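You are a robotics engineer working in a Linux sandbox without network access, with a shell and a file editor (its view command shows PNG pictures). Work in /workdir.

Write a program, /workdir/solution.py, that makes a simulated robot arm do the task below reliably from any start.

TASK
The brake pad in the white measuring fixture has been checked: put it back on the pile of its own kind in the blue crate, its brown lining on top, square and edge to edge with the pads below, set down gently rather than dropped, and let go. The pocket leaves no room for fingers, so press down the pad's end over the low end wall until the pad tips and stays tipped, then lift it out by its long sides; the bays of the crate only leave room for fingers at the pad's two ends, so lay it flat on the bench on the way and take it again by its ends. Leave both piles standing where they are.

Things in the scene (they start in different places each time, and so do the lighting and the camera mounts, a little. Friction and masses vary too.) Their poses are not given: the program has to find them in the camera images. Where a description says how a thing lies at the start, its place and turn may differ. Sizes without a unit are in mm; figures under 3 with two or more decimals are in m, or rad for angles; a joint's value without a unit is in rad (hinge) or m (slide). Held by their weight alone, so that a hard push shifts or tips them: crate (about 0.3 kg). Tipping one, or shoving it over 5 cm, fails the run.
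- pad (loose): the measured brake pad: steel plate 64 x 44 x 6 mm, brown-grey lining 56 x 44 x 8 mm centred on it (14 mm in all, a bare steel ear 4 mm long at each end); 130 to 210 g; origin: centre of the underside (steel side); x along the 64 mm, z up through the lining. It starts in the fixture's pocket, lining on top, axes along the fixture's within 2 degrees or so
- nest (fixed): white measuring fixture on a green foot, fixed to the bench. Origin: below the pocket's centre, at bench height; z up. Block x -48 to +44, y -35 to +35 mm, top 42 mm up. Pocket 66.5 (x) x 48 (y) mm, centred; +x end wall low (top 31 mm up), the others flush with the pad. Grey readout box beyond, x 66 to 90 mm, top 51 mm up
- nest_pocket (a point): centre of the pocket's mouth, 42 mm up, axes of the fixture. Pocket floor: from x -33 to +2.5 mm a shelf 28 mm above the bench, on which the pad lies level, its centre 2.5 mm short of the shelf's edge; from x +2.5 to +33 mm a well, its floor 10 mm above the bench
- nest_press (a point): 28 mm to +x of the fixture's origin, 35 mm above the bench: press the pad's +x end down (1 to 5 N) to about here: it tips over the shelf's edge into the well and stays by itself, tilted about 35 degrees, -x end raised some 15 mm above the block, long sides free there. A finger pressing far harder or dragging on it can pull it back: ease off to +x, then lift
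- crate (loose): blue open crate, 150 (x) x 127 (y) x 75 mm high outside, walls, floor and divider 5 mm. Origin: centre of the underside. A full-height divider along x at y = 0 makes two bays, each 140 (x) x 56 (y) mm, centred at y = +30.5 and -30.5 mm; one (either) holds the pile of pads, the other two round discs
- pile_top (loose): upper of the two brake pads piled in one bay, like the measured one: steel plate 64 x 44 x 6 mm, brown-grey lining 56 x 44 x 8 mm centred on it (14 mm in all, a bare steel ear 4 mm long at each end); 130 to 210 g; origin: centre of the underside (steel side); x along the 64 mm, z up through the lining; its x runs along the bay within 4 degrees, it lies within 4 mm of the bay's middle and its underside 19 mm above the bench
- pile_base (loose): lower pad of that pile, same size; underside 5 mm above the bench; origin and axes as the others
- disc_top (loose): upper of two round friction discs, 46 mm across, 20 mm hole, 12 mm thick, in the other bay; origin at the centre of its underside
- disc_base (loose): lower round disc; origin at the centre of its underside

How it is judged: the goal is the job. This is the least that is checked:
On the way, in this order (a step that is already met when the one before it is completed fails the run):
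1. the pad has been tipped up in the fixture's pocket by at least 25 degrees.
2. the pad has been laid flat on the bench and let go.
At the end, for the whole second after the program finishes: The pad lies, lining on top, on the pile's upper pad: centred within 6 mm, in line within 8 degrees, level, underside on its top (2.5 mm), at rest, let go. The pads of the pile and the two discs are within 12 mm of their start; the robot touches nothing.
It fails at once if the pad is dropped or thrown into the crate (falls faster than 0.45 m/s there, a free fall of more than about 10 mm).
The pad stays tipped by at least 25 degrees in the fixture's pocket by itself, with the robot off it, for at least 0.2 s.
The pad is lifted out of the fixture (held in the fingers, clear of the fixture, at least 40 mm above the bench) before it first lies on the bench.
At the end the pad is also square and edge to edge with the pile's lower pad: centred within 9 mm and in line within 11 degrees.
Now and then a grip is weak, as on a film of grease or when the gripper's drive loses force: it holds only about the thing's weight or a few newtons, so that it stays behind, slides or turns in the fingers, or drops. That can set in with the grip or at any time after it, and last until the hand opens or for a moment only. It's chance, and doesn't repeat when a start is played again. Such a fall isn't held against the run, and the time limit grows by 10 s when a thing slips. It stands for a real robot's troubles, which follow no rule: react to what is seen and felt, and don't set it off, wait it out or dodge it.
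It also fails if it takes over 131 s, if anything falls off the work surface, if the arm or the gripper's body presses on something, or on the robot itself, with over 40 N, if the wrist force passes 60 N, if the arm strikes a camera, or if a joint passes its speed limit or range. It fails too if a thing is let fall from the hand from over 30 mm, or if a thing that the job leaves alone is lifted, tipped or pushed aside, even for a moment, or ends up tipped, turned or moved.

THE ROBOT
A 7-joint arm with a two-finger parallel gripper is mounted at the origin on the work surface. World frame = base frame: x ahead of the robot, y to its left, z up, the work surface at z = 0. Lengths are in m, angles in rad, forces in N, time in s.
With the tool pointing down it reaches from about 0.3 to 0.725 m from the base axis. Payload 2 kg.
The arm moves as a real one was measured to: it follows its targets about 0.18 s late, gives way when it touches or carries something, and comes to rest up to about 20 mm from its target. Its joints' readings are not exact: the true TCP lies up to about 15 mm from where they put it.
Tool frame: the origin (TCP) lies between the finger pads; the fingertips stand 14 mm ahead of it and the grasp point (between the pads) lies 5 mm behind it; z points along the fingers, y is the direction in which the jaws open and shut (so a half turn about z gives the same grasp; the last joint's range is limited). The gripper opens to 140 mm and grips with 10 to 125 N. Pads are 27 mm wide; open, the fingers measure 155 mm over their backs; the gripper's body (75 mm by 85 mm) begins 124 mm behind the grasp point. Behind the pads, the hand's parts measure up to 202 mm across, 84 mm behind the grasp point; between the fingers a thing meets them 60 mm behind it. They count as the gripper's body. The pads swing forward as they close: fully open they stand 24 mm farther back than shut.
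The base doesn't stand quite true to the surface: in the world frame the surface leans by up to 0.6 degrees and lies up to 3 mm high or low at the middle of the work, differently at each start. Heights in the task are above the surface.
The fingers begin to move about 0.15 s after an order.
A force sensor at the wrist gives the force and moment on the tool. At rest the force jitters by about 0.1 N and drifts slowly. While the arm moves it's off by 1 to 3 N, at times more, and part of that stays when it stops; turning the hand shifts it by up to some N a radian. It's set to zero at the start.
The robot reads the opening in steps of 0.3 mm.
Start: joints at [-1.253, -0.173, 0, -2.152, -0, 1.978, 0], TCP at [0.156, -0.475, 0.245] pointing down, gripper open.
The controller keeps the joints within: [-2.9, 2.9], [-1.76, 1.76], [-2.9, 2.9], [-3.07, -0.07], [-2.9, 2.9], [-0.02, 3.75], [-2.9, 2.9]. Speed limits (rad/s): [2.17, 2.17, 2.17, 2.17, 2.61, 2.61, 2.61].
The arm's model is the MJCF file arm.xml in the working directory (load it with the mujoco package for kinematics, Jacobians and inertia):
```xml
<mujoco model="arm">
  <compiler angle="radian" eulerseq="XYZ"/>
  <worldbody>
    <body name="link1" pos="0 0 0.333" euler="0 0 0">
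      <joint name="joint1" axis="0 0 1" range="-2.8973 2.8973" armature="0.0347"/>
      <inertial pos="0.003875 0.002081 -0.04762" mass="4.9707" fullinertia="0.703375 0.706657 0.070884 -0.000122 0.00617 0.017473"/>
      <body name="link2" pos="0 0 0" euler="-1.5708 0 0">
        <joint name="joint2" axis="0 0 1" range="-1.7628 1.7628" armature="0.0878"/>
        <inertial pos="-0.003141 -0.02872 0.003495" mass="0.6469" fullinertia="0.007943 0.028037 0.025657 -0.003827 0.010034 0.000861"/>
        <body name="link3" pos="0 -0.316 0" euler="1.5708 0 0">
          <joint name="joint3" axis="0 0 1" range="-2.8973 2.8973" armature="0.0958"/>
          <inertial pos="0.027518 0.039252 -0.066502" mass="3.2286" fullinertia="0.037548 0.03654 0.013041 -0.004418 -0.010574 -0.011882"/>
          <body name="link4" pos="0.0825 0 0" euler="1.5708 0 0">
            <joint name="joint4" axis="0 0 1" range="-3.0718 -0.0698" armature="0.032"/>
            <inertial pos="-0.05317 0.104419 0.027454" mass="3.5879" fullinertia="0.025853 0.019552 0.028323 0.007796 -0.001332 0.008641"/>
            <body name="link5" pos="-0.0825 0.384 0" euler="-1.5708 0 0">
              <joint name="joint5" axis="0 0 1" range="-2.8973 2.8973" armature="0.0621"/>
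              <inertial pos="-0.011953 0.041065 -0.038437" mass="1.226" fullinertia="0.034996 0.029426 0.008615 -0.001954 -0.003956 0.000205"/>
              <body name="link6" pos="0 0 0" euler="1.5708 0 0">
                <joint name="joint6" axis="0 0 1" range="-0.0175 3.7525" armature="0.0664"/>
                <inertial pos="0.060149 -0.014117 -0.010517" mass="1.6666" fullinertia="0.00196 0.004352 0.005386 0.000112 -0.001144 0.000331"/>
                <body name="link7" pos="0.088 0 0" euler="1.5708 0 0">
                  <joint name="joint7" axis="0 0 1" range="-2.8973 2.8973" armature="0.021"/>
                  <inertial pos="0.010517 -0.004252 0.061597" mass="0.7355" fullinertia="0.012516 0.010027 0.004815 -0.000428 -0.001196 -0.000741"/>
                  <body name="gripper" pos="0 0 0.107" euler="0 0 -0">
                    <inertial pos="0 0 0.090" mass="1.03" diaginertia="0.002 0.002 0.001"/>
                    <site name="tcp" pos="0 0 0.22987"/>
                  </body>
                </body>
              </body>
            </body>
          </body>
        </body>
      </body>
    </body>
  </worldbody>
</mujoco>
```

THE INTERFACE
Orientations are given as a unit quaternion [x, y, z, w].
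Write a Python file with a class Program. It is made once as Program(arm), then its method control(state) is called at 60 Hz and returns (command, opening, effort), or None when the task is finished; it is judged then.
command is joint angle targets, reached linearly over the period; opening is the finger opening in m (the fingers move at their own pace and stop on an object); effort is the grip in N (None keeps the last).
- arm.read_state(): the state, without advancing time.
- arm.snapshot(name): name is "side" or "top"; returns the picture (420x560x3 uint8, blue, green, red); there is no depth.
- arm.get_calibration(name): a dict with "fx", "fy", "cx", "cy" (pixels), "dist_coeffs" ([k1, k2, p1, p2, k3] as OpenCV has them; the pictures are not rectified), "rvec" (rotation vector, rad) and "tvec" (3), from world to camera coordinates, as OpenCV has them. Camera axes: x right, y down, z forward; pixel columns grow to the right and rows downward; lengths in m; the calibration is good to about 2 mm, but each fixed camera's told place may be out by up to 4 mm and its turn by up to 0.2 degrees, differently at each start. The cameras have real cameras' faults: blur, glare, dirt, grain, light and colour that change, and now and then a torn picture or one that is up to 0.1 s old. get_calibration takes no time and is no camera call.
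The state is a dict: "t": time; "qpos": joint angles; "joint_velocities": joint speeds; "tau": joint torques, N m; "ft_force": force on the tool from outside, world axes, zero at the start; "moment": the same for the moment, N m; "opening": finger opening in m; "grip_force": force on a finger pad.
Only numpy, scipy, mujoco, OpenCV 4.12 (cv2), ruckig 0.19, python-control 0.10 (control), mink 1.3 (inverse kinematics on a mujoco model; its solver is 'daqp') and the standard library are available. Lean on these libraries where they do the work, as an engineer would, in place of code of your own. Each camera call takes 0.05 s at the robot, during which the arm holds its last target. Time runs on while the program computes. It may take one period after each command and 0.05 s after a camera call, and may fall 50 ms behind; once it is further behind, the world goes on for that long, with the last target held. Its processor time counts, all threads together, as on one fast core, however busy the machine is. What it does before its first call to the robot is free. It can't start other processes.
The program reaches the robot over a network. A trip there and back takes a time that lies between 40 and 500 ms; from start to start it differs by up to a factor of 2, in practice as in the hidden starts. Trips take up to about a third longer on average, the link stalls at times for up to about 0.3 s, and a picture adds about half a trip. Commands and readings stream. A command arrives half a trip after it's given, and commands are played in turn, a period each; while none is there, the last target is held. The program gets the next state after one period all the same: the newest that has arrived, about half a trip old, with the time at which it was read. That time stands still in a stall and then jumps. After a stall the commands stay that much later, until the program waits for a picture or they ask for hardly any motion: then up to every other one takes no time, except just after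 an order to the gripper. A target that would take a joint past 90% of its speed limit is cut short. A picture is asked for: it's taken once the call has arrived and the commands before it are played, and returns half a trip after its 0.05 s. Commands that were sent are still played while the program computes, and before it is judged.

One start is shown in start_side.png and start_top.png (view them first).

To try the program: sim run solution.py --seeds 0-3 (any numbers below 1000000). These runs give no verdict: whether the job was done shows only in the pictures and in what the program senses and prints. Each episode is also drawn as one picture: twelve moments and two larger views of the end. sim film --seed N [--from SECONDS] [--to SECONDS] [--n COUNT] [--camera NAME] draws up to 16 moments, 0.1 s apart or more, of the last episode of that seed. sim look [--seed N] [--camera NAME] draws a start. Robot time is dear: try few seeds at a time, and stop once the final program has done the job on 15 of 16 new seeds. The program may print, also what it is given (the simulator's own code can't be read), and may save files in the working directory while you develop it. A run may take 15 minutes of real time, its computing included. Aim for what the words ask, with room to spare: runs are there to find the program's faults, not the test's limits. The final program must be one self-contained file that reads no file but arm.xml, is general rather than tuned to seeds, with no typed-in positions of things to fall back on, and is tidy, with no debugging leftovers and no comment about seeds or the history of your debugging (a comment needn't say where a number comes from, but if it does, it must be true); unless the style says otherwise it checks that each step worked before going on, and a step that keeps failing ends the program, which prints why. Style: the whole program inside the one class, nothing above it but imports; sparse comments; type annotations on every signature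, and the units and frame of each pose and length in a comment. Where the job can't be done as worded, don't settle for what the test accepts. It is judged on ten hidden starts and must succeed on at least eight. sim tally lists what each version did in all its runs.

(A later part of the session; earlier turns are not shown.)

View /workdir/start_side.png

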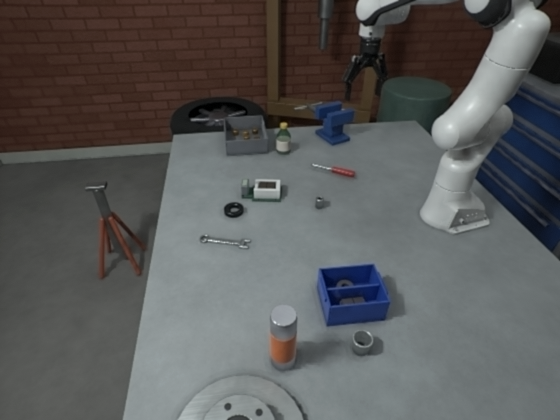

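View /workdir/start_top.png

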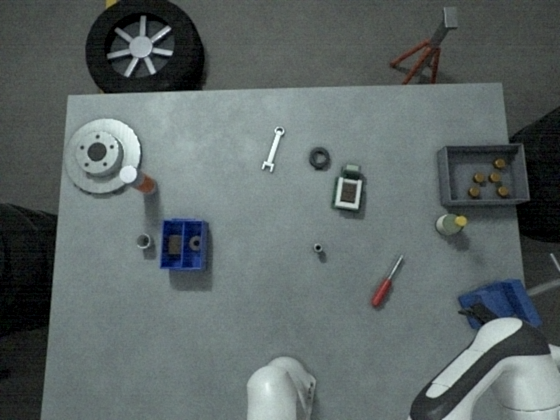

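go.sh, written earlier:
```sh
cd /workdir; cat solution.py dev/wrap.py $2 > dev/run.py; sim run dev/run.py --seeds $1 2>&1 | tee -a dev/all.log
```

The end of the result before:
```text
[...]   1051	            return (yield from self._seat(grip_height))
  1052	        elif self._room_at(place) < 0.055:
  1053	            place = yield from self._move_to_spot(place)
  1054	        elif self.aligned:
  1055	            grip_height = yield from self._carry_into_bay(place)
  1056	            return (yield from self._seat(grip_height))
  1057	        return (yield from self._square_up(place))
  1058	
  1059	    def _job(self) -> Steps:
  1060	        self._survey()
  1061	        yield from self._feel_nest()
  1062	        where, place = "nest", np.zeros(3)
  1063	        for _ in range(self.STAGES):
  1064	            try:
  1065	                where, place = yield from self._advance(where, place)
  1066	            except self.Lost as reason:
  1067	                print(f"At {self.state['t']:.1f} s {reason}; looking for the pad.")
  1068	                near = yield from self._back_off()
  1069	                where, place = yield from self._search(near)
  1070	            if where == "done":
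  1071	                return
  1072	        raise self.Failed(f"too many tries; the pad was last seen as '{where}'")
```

```bash
cd /workdir && cat dev/off.py; cat > dev/t1.py <<'E'
from off import *
import glob
ims=[]
for f in ['dev/many/156539.pkl','dev/many/60604.pkl']:
    d=pickle.load(open(f,'rb'));P=Program(Arm(d));pic=P._picture()
    v=P._map(pic,P.NEST_TOP)
    im=np.median(d['img']['top'],0).astype(np.uint8)
    luma=np.sqrt(v[...,0])
    a=cv2.resize(np.clip(luma*170,0,255).astype(np.uint8),None,fx=1.8,fy=1.8)[:420]
    ims.append(np.hstack([im,cv2.cvtColor(a,8)]))
cv2.imwrite('dev/p.png',np.vstack(ims))
E
python dev/t1.py
```

View /workdir/dev/p.png

```text
import sys,pickle,numpy as np,time,cv2
sys.path.insert(0,'/workdir');from solution import Program
np.set_printoptions(precision=4,suppress=True,linewidth=200)
class Arm:
    def __init__(s,d):s.d=d;s.i=-1
    def get_calibration(s,n):return s.d['cal'][n]
    def snapshot(s,n):s.i+=1;return s.d['img'][n][s.i%len(s.d['img'][n])]
if __name__=='__main__':
  ims=[]
  for s in range(10):
    P=Program(Arm(pickle.load(open(f'dev/data/s{s}.pkl','rb'))));t=time.process_time();pic=P._picture()
    P.crate=P._find_crate(pic);t1=time.process_time();P.nest=P._find_nest(pic);t2=time.process_time();P.pile=P._find_pile(pic);P.spot=P._find_spot(pic)
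    print(s,P.nest,P.crate,P.pile,P.spot,round(t1-t,2),round(t2-t1,2),round(time.process_time()-t2,2))
    m=cv2.cvtColor(np.clip(P._map(pic,0.01)[...,0]*150,0,255).astype(np.uint8),cv2.COLOR_GRAY2BGR);cv2.circle(m,((P.spot-P.grid[0,0])/.003)[::-1].astype(int).tolist(),18,(0,0,255));ims.append(m[::-1,::-1])
  cv2.imwrite('dev/c1.png',np.vstack([np.hstack(ims[i:i+2]) for i in range(0,10,2)]))
```

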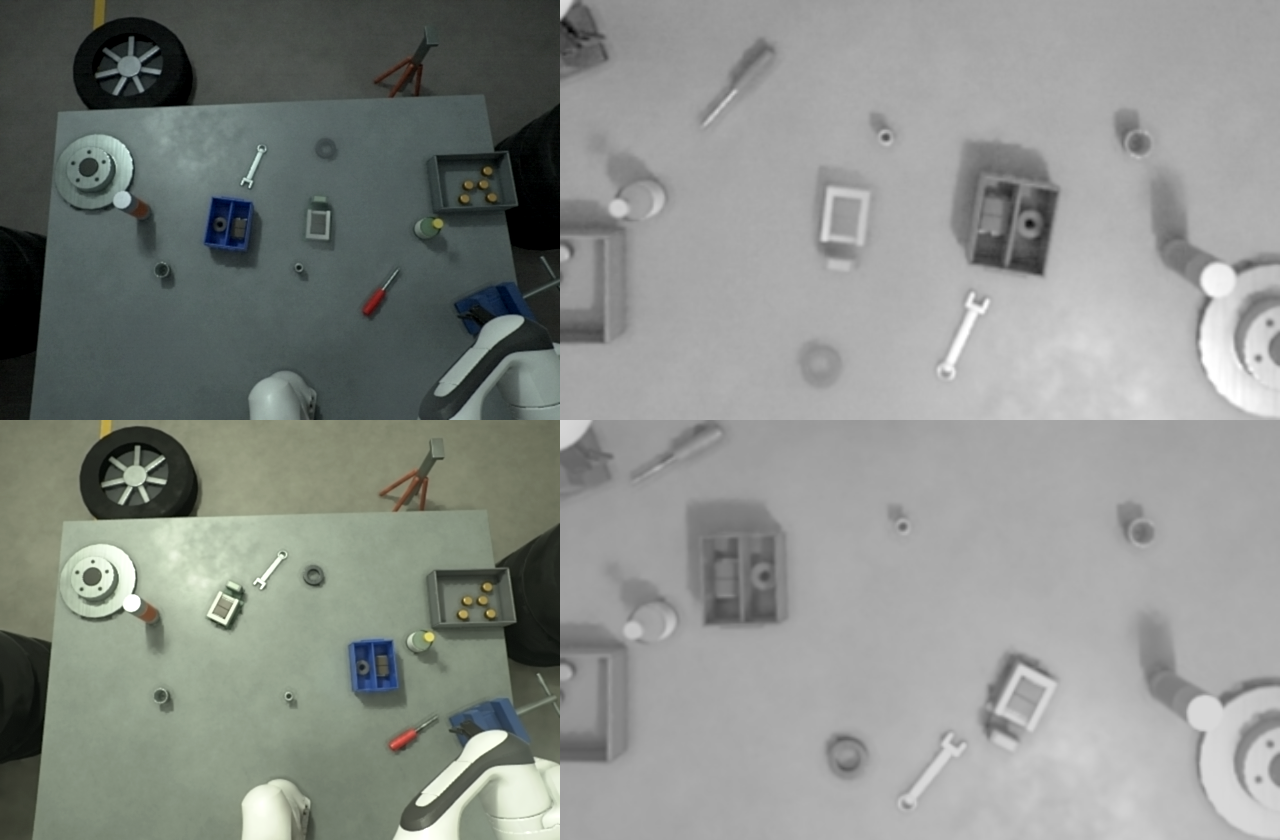

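```bash
cd /workdir && cat > dev/e.py <<'E'
import sys;sys.path.insert(0,'dev')
from ed import Ed
e=Ed()
e.between("    def _find_nest(self","        window = self._window(picture, self._frame(*place), (-48, 90",'''    def _find_nest(self, picture: np.ndarray) -> np.ndarray:
        """Place of the fixture, which shows as a thin white frame around the pad."""
        luma = np.sqrt(self._map(picture, self.NEST_TOP)[..., 0])
        thin = cv2.morphologyEx(luma, cv2.MORPH_TOPHAT, np.ones((7, 7), np.uint8))
        x, y = self._template_grid(18, 15)
        block = (np.abs(x) < 46) & (y < 35) & ((np.abs(x) > 32) | (y > 23))
        radius = np.hypot(x, y)
        ring, core = (radius > 26) & (radius < 48), radius < 22
        promise = cv2.filter2D(thin, -1, np.float32(ring / ring.sum() - core / core.sum()))
        promise[(np.linalg.norm(self.grid - self.crate[:2], axis=-1) < 0.12) | ~self.in_reach] = -1
        place = self._match(thin, np.float32(block), promise, np.pi)[1]
        window = self._window(picture, self._frame(*place), (-90, 90, -35, 35, 20, 42), 3)
        options = [self._fit(window, self._nest_scene, place - [0, 0, turn], (0.001, 0.001, 0.02), 2)
                   for turn in (0, np.pi)]
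        place = max(options, key=lambda option: option[1][0] + 0.3 * option[1][2])[0]
''')
e.between("    def _match(self","    def _template_grid",'''    def _match(self, features: np.ndarray, template: np.ndarray, promise: np.ndarray) -> tuple[float, np.ndarray]:
        """Best score and place (yaw up to a half turn) of a template on a bench map, near the peaks of promise."""
        promise, options = promise.copy(), []
        size = np.array(template.shape[1::-1]) + 12
        for _ in range(8):
            peak = np.array(cv2.minMaxLoc(promise)[3])
            cv2.circle(promise, peak.tolist(), 10, float(promise.min()), -1)
            for yaw in np.arange(0, np.pi, np.radians(7.5)):
                turn = np.array([[np.cos(yaw), np.sin(yaw)], [-np.sin(yaw), np.cos(yaw)]])
                crop = cv2.warpAffine(features, np.c_[turn, peak - turn @ (size - 1) / 2], size.tolist(),
                                      flags=cv2.INTER_LINEAR | cv2.WARP_INVERSE_MAP, borderMode=cv2.BORDER_REPLICATE)
                _, score, _, at = cv2.minMaxLoc(cv2.matchTemplate(crop, template, cv2.TM_CCOEFF_NORMED))
                centre = self.grid[0, 0] + self.CELL * (peak + turn @ (np.array(at) - 6))[::-1]
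                options.append((score, np.r_[centre, yaw]))
        return max(options, key=lambda option: option[0])

''')
e.rep("np.float32(block), promise, np.pi)[1]","np.float32(block), promise)[1]")
e.rep("* self.in_reach, np.pi)[0][1]","* self.in_reach)[1]")
e.rep("self._match(edges, template, promise, np.pi)[0]","self._match(edges, template, promise)")
e.rep('''        place = self._fit_top_pad(picture, 3)
        return place
''','''        return self._fit_top_pad(picture, 3)
''')
e.save()
E
cp solution.py dev/sol_before_nest.py; python dev/e.py
cat > dev/many2.py <<'E'
from off import *
import glob
for f in sorted(glob.glob('dev/many/*.pkl'))+sorted(glob.glob('dev/data/s*.pkl')):
    d=pickle.load(open(f,'rb'));P=Program(Arm(d));pic=P._picture();M=[];Fs=[];m0=P._match;f0=P._fit;A=[]
    def m(*a):r=m0(*a);M.append(r);A.append(a);return r
    def ft(*a,**k):r=f0(*a,**k);Fs.append(r[1]);return r
    P._match=m;P._fit=ft;P.crate=P._find_crate(pic)
    try:P.nest=P._find_nest(pic)
    except Exception as e:print('FAIL',M[1]);continue
    a=A[1];pr=a[2].copy();near=np.linalg.norm(P.grid-P.nest[:2],axis=-1);best=pr[near<.018].max();pr[near<.07]=-1
    rival=m0(a[0],a[1],pr)[0]
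    sm=P._sample;S=[]
    P._sample=lambda *a:(S.append(sm(*a)),S[-1])[1];P._fit=f0;P._find_pile(pic)
    print(f[-10:].rjust(10),'crate dir %.2f %.2f'%(Fs[0].sum(),Fs[1].sum()),'fit %.2f'%Fs[2][1],'| nest match %.2f %.2f promise %.3f %.3f'%(M[1][0],rival,best,pr.max()),'dir',[round(float(x[0]+.3*x[2]),2) for x in Fs[3:-1]],'fit %.2f'%Fs[-1][0],P.nest,'| bay',[round(float(np.mean(v[...,1]<.15*v[...,0])),2) for v in S[:2]])
E
export OMP_NUM_THREADS=1; python dev/many2.py
```

```text
125063.pkl crate dir 2.77 2.04 fit 0.94 | nest match 0.86 0.35 promise 0.252 0.117 dir [0.89, 1.17] fit 0.95 [ 0.5789  0.2423 -0.2822] | bay [0.19, 0.56]
133446.pkl crate dir 2.85 2.19 fit 0.98 | nest match 0.81 0.37 promise 0.254 0.109 dir [0.82, 1.14] fit 0.92 [ 0.5316  0.3125 -0.3711] | bay [0.13, 0.61]
144514.pkl crate dir 2.65 2.08 fit 0.96 | nest match 0.85 0.34 promise 0.244 0.083 dir [0.92, 1.23] fit 0.96 [ 0.5437  0.2608 -0.4713] | bay [0.69, 0.24]
/15204.pkl crate dir 2.68 2.07 fit 0.95 | nest match 0.86 0.34 promise 0.224 0.080 dir [1.19, 0.79] fit 0.93 [0.4253 0.2243 0.238 ] | bay [0.74, 0.34]
156539.pkl crate dir 2.78 2.24 fit 0.98 | nest match 0.84 0.36 promise 0.153 0.098 dir [0.75, 1.07] fit 0.86 [ 0.5106 -0.1274 -0.1244] | bay [0.66, 0.26]
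160934.pkl crate dir 2.87 2.34 fit 0.99 | nest match 0.82 0.34 promise 0.216 0.079 dir [0.76, 1.2] fit 0.93 [ 0.4804 -0.2618 -0.1895] | bay [0.65, 0.24]
172454.pkl crate dir 2.68 2.12 fit 0.96 | nest match 0.81 0.33 promise 0.283 0.100 dir [0.87, 1.14] fit 0.92 [ 0.6018  0.2229 -0.1969] | bay [0.13, 0.58]
209952.pkl crate dir 2.74 2.05 fit 0.95 | nest match 0.86 0.34 promise 0.239 0.097 dir [0.81, 1.15] fit 0.92 [ 0.492   0.1858 -0.2914] | bay [0.75, 0.37]
222667.pkl crate dir 2.76 2.01 fit 0.97 | nest match 0.80 0.38 promise 0.167 0.059 dir [1.19, 0.72] fit 0.93 [0.4128 0.3146 0.4375] | bay [0.32, 0.0]
222677.pkl crate dir 2.82 2.28 fit 0.97 | nest match 0.82 0.34 promise 0.256 0.091 dir [1.18, 0.76] fit 0.95 [ 0.5379 -0.1998  0.0575] | bay [0.59, 0.06]
245108.pkl crate dir 2.73 2.22 fit 0.97 | nest match 0.83 0.33 promise 0.302 0.100 dir [0.88, 1.2] fit 0.94 [ 0.5163  0.1829 -0.2225] | bay [0.14, 0.61]
246596.pkl crate dir 2.67 1.85 fit 0.96 | nest match 0.84 0.36 promise 0.218 0.093 dir [0.82, 1.17] fit 0.91 [ 0.5523  0.2575 -0.2235] | bay [0.61, 0.09]
264871.pkl crate dir 2.75 2.25 fit 0.94 | nest match 0.87 0.38 promise 0.214 0.088 dir [0.91, 1.15] fit 0.95 [ 0.5549 -0.2853 -0.0963] | bay [0.72, 0.38]
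272684.pkl crate dir 2.79 2.17 fit 0.97 | nest match 0.87 0.36 promise 0.221 0.068 dir [1.21, 0.82] fit 0.93 [ 0.5598  0.1396 -0.0069] | bay [0.2, 0.51]
279997.pkl crate dir 2.81 2.15 fit 0.96 | nest match 0.88 0.33 promise 0.266 0.082 dir [0.88, 1.21] fit 0.95 [ 0.4486  0.0758 -0.1691] | bay [0.57, 0.31]
294403.pkl crate dir 2.80 2.09 fit 0.97 | nest match 0.82 0.35 promise 0.207 0.070 dir [0.86, 1.22] fit 0.96 [ 0.6557  0.0973 -0.3256] | bay [0.58, 0.31]
308148.pkl crate dir 2.82 2.15 fit 0.99 | nest match 0.83 0.35 promise 0.218 0.080 dir [1.22, 0.83] fit 0.96 [ 0.6166 -0.1709  0.4456] | bay [0.16, 0.57]
/32706.pkl crate dir 2.81 2.05 fit 0.95 | nest match 0.87 0.35 promise 0.206 0.066 dir [1.17, 0.78] fit 0.93 [ 0.4303 -0.1887  0.0827] | bay [0.22, 0.62]
357776.pkl crate dir 2.72 1.97 fit 0.97 | nest match 0.85 0.33 promise 0.261 0.106 dir [0.92, 1.17] fit 0.93 [ 0.5579  0.1315 -0.6262] | bay [0.69, 0.22]
373646.pkl crate dir 2.76 1.89 fit 0.91 | nest match 0.86 0.39 promise 0.279 0.109 dir [1.19, 0.93] fit 0.95 [0.4508 0.2788 0.8278] | bay [0.62, 0.06]
384488.pkl crate dir 2.63 2.05 fit 0.97 | nest match 0.86 0.33 promise 0.316 0.118 dir [1.15, 0.98] fit 0.92 [ 0.4287 -0.2293  0.1201] | bay [0.56, 0.02]
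392393.pkl crate dir 2.76 2.10 fit 0.97 | nest match 0.86 0.35 promise 0.270 0.080 dir [1.2, 0.88] fit 0.94 [ 0.6237 -0.1921  0.0106] | bay [0.65, 0.19]
403224.pkl crate dir 2.85 2.22 fit 0.98 | nest match 0.85 0.33 promise 0.216 0.076 dir [0.89, 1.19] fit 0.94 [ 0.4983 -0.2457 -0.3827] | bay [0.75, 0.3]
423994.pkl crate dir 2.84 2.23 fit 0.99 | nest match 0.85 0.38 promise 0.253 0.084 dir [0.83, 1.23] fit 0.95 [ 0.561  -0.2824 -0.4153] | bay [0.43, 0.06]
452372.pkl crate dir 2.79 2.20 fit 0.98 | nest match 0.86 0.35 promise 0.232 0.078 dir [0.77, 1.18] fit 0.92 [ 0.4497  0.275  -0.2445] | bay [0.1, 0.46]
/57361.pkl crate dir 2.68 2.03 fit 0.93 | nest match 0.83 0.34 promise 0.235 0.069 dir [1.2, 0.98] fit 0.94 [0.6421 0.237  0.2739] | bay [0.24, 0.77]
/60604.pkl crate dir 2.78 2.00 fit 0.96 | nest match 0.77 0.36 promise 0.143 0.071 dir [0.72, 1.15] fit 0.90 [ 0.6132  0.1737 -0.4792] | bay [0.57, 0.09]
/63451.pkl crate dir 2.65 2.04 fit 0.91 | nest match 0.84 0.35 promise 0.183 0.064 dir [1.18, 0.76] fit 0.94 [ 0.5019 -0.2533  0.2935] | bay [0.37, 0.7]
/87410.pkl crate dir 2.73 2.14 fit 0.93 | nest match 0.88 0.35 promise 0.191 0.061 dir [1.12, 0.68] fit 0.93 [ 0.4583 -0.169   0.016 ] | bay [0.12, 0.57]
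/93631.pkl crate dir 2.83 1.96 fit 0.98 | nest match 0.85 0.34 promise 0.264 0.101 dir [1.15, 0.92] fit 0.95 [ 0.5944  0.1307 -0.0285] | bay [0.51, 0.22]
ata/s0.pkl crate dir 2.87 2.32 fit 0.99 | nest match 0.79 0.34 promise 0.181 0.068 dir [0.92, 1.11] fit 0.93 [ 0.5068  0.1273 -0.8832] | bay [0.06, 0.45]
ata/s1.pkl crate dir 2.70 2.22 fit 0.96 | nest match 0.83 0.36 promise 0.210 0.076 dir [1.16, 0.86] fit 0.90 [ 0.4625 -0.3332  0.3043] | bay [0.54, 0.2]
ata/s2.pkl crate dir 2.80 1.95 fit 0.98 | nest match 0.87 0.34 promise 0.278 0.098 dir [0.83, 1.2] fit 0.93 [ 0.4167  0.1214 -0.3864] | bay [0.52, 0.05]
ata/s3.pkl crate dir 2.77 2.10 fit 0.97 | nest match 0.88 0.34 promise 0.278 0.100 dir [1.14, 0.87] fit 0.92 [ 0.5573 -0.1672  0.2584] | bay [0.22, 0.67]
ata/s4.pkl crate dir 2.78 2.24 fit 0.96 | nest match 0.91 0.34 promise 0.196 0.070 dir [1.21, 0.87] fit 0.94 [ 0.5372  0.2111 -0.0056] | bay [0.74, 0.36]
ata/s5.pkl crate dir 2.85 2.10 fit 0.99 | nest match 0.84 0.32 promise 0.211 0.087 dir [1.16, 0.8] fit 0.92 [0.5185 0.3147 0.692 ] | bay [0.54, 0.13]
ata/s6.pkl crate dir 2.80 2.22 fit 0.97 | nest match 0.84 0.36 promise 0.208 0.075 dir [1.21, 0.81] fit 0.94 [0.529  0.2854 0.1217] | bay [0.59, 0.06]
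ata/s7.pkl crate dir 2.82 2.07 fit 0.98 | nest match 0.86 0.40 promise 0.280 0.105 dir [1.19, 0.85] fit 0.96 [0.5294 0.28   0.5488] | bay [0.56, 0.13]
ata/s8.pkl crate dir 2.77 2.27 fit 0.97 | nest match 0.86 0.33 promise 0.304 0.103 dir [1.13, 0.86] fit 0.94 [0.3932 0.2268 0.2224] | bay [0.23, 0.57]
ata/s9.pkl crate dir 2.80 2.23 fit 0.98 | nest match 0.81 0.33 promise 0.214 0.075 dir [1.15, 0.78] fit 0.92 [ 0.6248 -0.168   0.3924] | bay [0.68, 0.33]
```

```bash
cd /workdir && python - <<'E'
import sys;sys.path.insert(0,'dev')
from ed import Ed
e=Ed()
e.rep("if explained[0] < 0.75:","if explained[0] < 0.7:")
e.save()
E
cat > dev/inj.py <<'E'

_Log = Program
class Program(_Log):
    # key: (grip number, seconds after the grip, mode, ticks)
    PLAN = eval(open('/workdir/dev/plan.txt').read())
    grips = 0; since = None; active = False; done = False; gone = 0; count = 0; shifted = False
    def _seat(s, h):
        if s.PLAN.get(s.key) == 'miss' and not s.shifted:
            s.shifted = True; s.errors[7:] [[0, 3]] += 0.0065 * s._frame(*s.crate)[:2, 0]; print('INJECT miss')
            g = s.goal.copy(); g[:2] += 0.0065 * s._frame(*s.crate)[:2, 0]; s._anchor(g)
        return (yield from super()._seat(h))
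    def control(s, st):
        r = super().control(st)
        if r is None or s.key not in s.PLAN or s.PLAN[s.key] == 'miss': return r
        n, delay, mode, ticks = s.PLAN[s.key]
        if s.held_width is None: s.since = None; s.done |= s.active; s.active = False
        elif s.since is None: s.since = 0; s.grips += 1
        else: s.since += 1 / 60
        if s.since is not None and s.grips == n and s.since >= delay and not s.done and not s.active: s.active = True; print('INJECT', mode, st['t'], s.planned.new_position)
        if s.active:
            s.count += 1
            s.gone = s.gone + 1 if st['grip_force'] < 0.05 else 0
            if s.count > ticks or s.gone > 6: s.active = False; s.done = True
            else: return r[0], s.held_width + (0.002 if mode == 'drop' else -mode), r[2]
        return r
E
echo "{140264:(1,1.6,0.0002,60),248913:(1,0.85,'drop',25),148068:(2,0.35,0.00001,9),601333:'miss'}" > dev/plan.txt
bash dev/go.sh 4-7 dev/inj.py
```

```text
seed 4: stopped at 141.01 s: out of time (141.01 s, 1.43 s of it while the program computed)
  peaks (forces smoothed over 0.04 s; joint_speed as a share of its limit): {'wrist_N': 9.74, 'joint_speed': 0.78}
  printed:
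    0.0 _feel_nest lag 30
      learn [-0. -0. -1.  0.] surprise mm 7.6
      learn [ 1.     -0.0071 -0.      0.    ] surprise mm -8.1
      learn [0.0071 1.     0.     0.    ] surprise mm 0.9
    19.0 _tip_pad lag 27
    23.5 _lift_out lag 28
      close 0.044 0.03999 59.3 [-0.1  0.   0.8]
    28.4 _lay_down lag 26
    INJECT 0.0002 29.375 [0.5175942801299207, 0.1239803355340994, 0.10776150986614713, -0.4321476246708308, -0.15538980988626788]
    At 31.0 s the pad slipped in the fingers; looking for the pad.
    31.0 _back_off lag 29
    31.7 _look lag 28
      found ('overturned', array([ 0.5225, -0.032 ,  2.2928]))
    33.8 _move_to_spot lag 28
      learn [0. 0. 1. 0.] surprise mm -1.0
      close 0.064 0.06076 60.4 [0.7 0.4 0.4]
    45.6 _lay_down lag 27
      early 0.6
    53.9 _turn_over lag 28
      close 0.044 0.04061 59.3 [1.2 0.  0.5]
      early -0.4
    71.9 _roll_flat lag 29
    74.4 _turn_over lag 28
    76.1 _look lag 29
      found ('overturned', array([ 0.4446, -0.2225,  1.1445]))
    79.3 _move_to_spot lag 31
      learn [0. 0. 1. 0.] surprise mm -0.8
      close 0.064 0.06107 60.0 [ 0.7 -0.2  1.1]
    88.3 _lay_down lag 28
      early 0.0
    95.7 _turn_over lag 28
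      close 0.044 0.04061 59.3 [1.  0.2 0.5]
      early 0.4
    113.9 _roll_flat lag 36
    116.5 _turn_over lag 29
    118.1 _look lag 27
      found ('bench', array([ 0.4717, -0.1581,  1.197 ]))
    121.4 _square_up lag 29
      learn [0. 0. 1. 0.] surprise mm 0.4
      close 0.044 0.04278 20.2 [0.2 0.3 0.3]
      close 0.064 0.06262 20.7 [ 0.2 -0.   0.6]
    138.2 _look lag 28
seed 5: ran (104.36 s, 2.98 s of it while the program computed)
  peaks (forces smoothed over 0.04 s; joint_speed as a share of its limit): {'wrist_N': 7.37, 'joint_speed': 0.6}
  printed:
    0.0 _feel_nest lag 30
      learn [-0. -0. -1.  0.] surprise mm 6.9
      learn [0.7703 0.6376 0.     0.    ] surprise mm -3.9
      learn [-0.6376  0.7703  0.      0.    ] surprise mm 5.3
    15.9 _tip_pad lag 24
    19.7 _lift_out lag 19
      close 0.044 0.03999 59.4 [ 1.  -0.3  0.4]
    24.6 _lay_down lag 20
    INJECT drop 24.7917 [0.5158343584714837, 0.3125376008125068, 0.08792413152252837, 0.691434965636653, 3.8735876302440297e-116]
    At 25.7 s the pad slipped in the fingers; looking for the pad.
    25.7 _back_off lag 19
    26.4 _look lag 19
      found ('nest', array([-0.0009,  0.0037, -0.0407]))
    28.0 _tip_pad lag 19
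    36.9 _lift_out lag 18
    At 42.2 s the fingers closed to 19 mm, not 44 mm; looking for the pad.
    42.2 _back_off lag 24
    43.2 _look lag 18
      found ('nest', array([-0.0011, -0.001 ,  0.026 ]))
    45.4 _tip_pad lag 19
    53.4 _lift_out lag 19
      close 0.044 0.03999 59.2 [-0.1  0.1  1.3]
    57.5 _lay_down lag 22
      early 2.1
    65.9 _square_up lag 20
      learn [0. 0. 1. 0.] surprise mm 2.2
      close 0.044 0.04278 20.3 [ 0.1  0.6 -0.1]
      close 0.064 0.06262 21.1 [-0.   0.2  0.5]
    79.8 _look lag 19
      learn [ 0.9974 -0.0714  0.      0.    ] surprise mm -2.1
      learn [0.0752 0.9972 0.     0.    ] surprise mm 2.3
    81.6 _carry_into_bay lag 22
      probe False y-bay 206.3 x-pile 4.3 z -2.9
      close 0.064 0.06014 60.8 [ 0.7 -0.2  0.8]
      probe False y-bay 0.4 x-pile -0.1 z 39.3
    93.6 _seat lag 28
      probe True y-bay 5.8 x-pile -0.4 z 41.2
      probe True y-bay 0.8 x-pile -0.1 z 31.7
    99.2 _look lag 18
    Done: the pad is on its pile and looks 0.3 mm along the bay and 0.6 degrees from the pad below.
    100.8833 {'nest': array([0.5185, 0.3148, 0.6914]), 'crate': array([ 0.5432, -0.2104, -0.2268]), 'pile': array([-0.001 , -0.03  ,  0.0067]), 'spot': array([ 0.588, -0.042])} log 248913
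seed 6: ran (85.78 s, 2.26 s of it while the program computed)
  peaks (forces smoothed over 0.04 s; joint_speed as a share of its limit): {'wrist_N': 7.53, 'joint_speed': 0.6}
  printed:
    0.0 _feel_nest lag 30
      learn [-0. -0. -1.  0.] surprise mm 8.1
      learn [0.9928 0.1202 0.     0.    ] surprise mm -6.7
      learn [-0.1202  0.9928  0.      0.    ] surprise mm 1.6
    18.5 _tip_pad lag 31
    22.5 _lift_out lag 22
      close 0.044 0.03999 59.4 [-0.2 -0.1  0.6]
    26.8 _lay_down lag 22
      early 2.8
    34.5 _square_up lag 25
      learn [0. 0. 1. 0.] surprise mm 0.6
      close 0.044 0.04371 6.9 [0.1 0.2 0.1]
      close 0.064 0.06262 21.2 [-0.1 -0.4  0.5]
    47.9 _look lag 23
      learn [ 0.9999 -0.0153  0.      0.    ] surprise mm 1.4
      learn [0.0142 0.9999 0.     0.    ] surprise mm 1.0
    49.9 _carry_into_bay lag 23
      probe False y-bay 205.7 x-pile -7.8 z -2.6
      close 0.064 0.05983 60.8 [1.  0.4 1.2]
    INJECT 1e-05 57.075 [0.6285307520995435, -0.008344084169847795, 0.026369595357415683, -0.014353081273819795, 8.323403934716219e-21]
    At 57.8 s the pad slipped in the fingers; looking for the pad.
    57.8 _back_off lag 23
    58.8 _look lag 23
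      found ('bench', array([ 0.6239, -0.007 ,  1.617 ]))
    61.0 _carry_into_bay lag 23
      probe False y-bay 205.8 x-pile -12.3 z -2.9
      close 0.064 0.06014 60.5 [0.9 0.  1.4]
      probe False y-bay 0.4 x-pile 0.0 z 41.0
    73.9 _seat lag 30
      probe True y-bay 7.5 x-pile -0.3 z 41.4
      probe True y-bay 3.0 x-pile 0.1 z 33.6
    80.5 _look lag 23
    Done: the pad is on its pile and looks 1.5 mm along the bay and 1.3 degrees from the pad below.
    82.125 {'nest': array([0.529 , 0.2854, 0.1205]), 'crate': array([ 0.6151, -0.1829, -0.1383]), 'pile': array([-0.0031, -0.0294,  0.035 ]), 'spot': array([ 0.627, -0.009])} log 148068
seed 7: ran (102.47 s, 2.75 s of it while the program computed)
  peaks (forces smoothed over 0.04 s; joint_speed as a share of its limit): {'wrist_N': 10.42, 'joint_speed': 0.59}
  printed:
    0.0 _feel_nest lag 30
      learn [-0. -0. -1.  0.] surprise mm 8.6
      learn [0.8532 0.5215 0.     0.    ] surprise mm -5.0
      learn [-0.5215  0.8532  0.      0.    ] surprise mm 5.9
    18.2 _tip_pad lag 27
    21.9 _lift_out lag 27
      close 0.044 0.03999 59.2 [0.7 0.6 0.7]
    27.2 _lay_down lag 28
      early 0.4
    36.0 _square_up lag 28
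      learn [0. 0. 1. 0.] surprise mm 2.3
      close 0.044 0.04278 20.2 [0.3 0.2 0.2]
      close 0.064 0.06262 21.1 [0.5 0.  0.4]
    50.4 _look lag 26
      learn [ 0.9598 -0.2808  0.      0.    ] surprise mm 0.3
      learn [0.2819 0.9594 0.     0.    ] surprise mm 0.4
    52.4 _carry_into_bay lag 28
      probe False y-bay 204.6 x-pile 24.9 z -2.5
      close 0.064 0.05983 60.5 [ 1.  -0.1  1.1]
      probe False y-bay 0.5 x-pile 0.3 z 40.6
    INJECT miss
    66.0 _seat lag 37
      probe True y-bay 6.5 x-pile -0.0 z 41.1
      probe True y-bay -0.2 x-pile 0.0 z 31.9
    74.5 _look lag 27
      learn [ 0.9582 -0.286  -0.      0.    ] surprise mm -6.4
    The pad looks 4.9 mm along the bay and 0.1 degrees from the pad below; setting it again.
    76.3 _retake_in_bay lag 28
      probe True y-bay -0.5 x-pile -4.9 z 46.6
      learn [0. 0. 1. 0.] surprise mm 0.4
      probe False y-bay -0.3 x-pile -5.0 z 31.2
      close 0.064 0.05983 60.3 [ 0.6 -0.9  1.3]
    89.1 _seat lag 28
      probe True y-bay 6.3 x-pile -0.2 z 40.8
      probe True y-bay -1.0 x-pile -0.1 z 33.1
    96.6 _look lag 28
    Done: the pad is on its pile and looks 3.1 mm along the bay and 0.2 degrees from the pad below.
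    98.3417 {'nest': array([0.5294, 0.28  , 0.5487]), 'crate': array([ 0.4124, -0.3004, -0.2918]), 'pile': array([-0.0029, -0.0316,  0.007 ]), 'spot': array([ 0.483, -0.141])} log 601333
seed 4 drawn, picture: /workdir/pics/film_60_4.png
seed 5 drawn, picture: /workdir/pics/film_60_5.png
seed 6 drawn, picture: /workdir/pics/film_60_6.png
seed 7 drawn, picture: /workdir/pics/film_60_7.png
4 run
```

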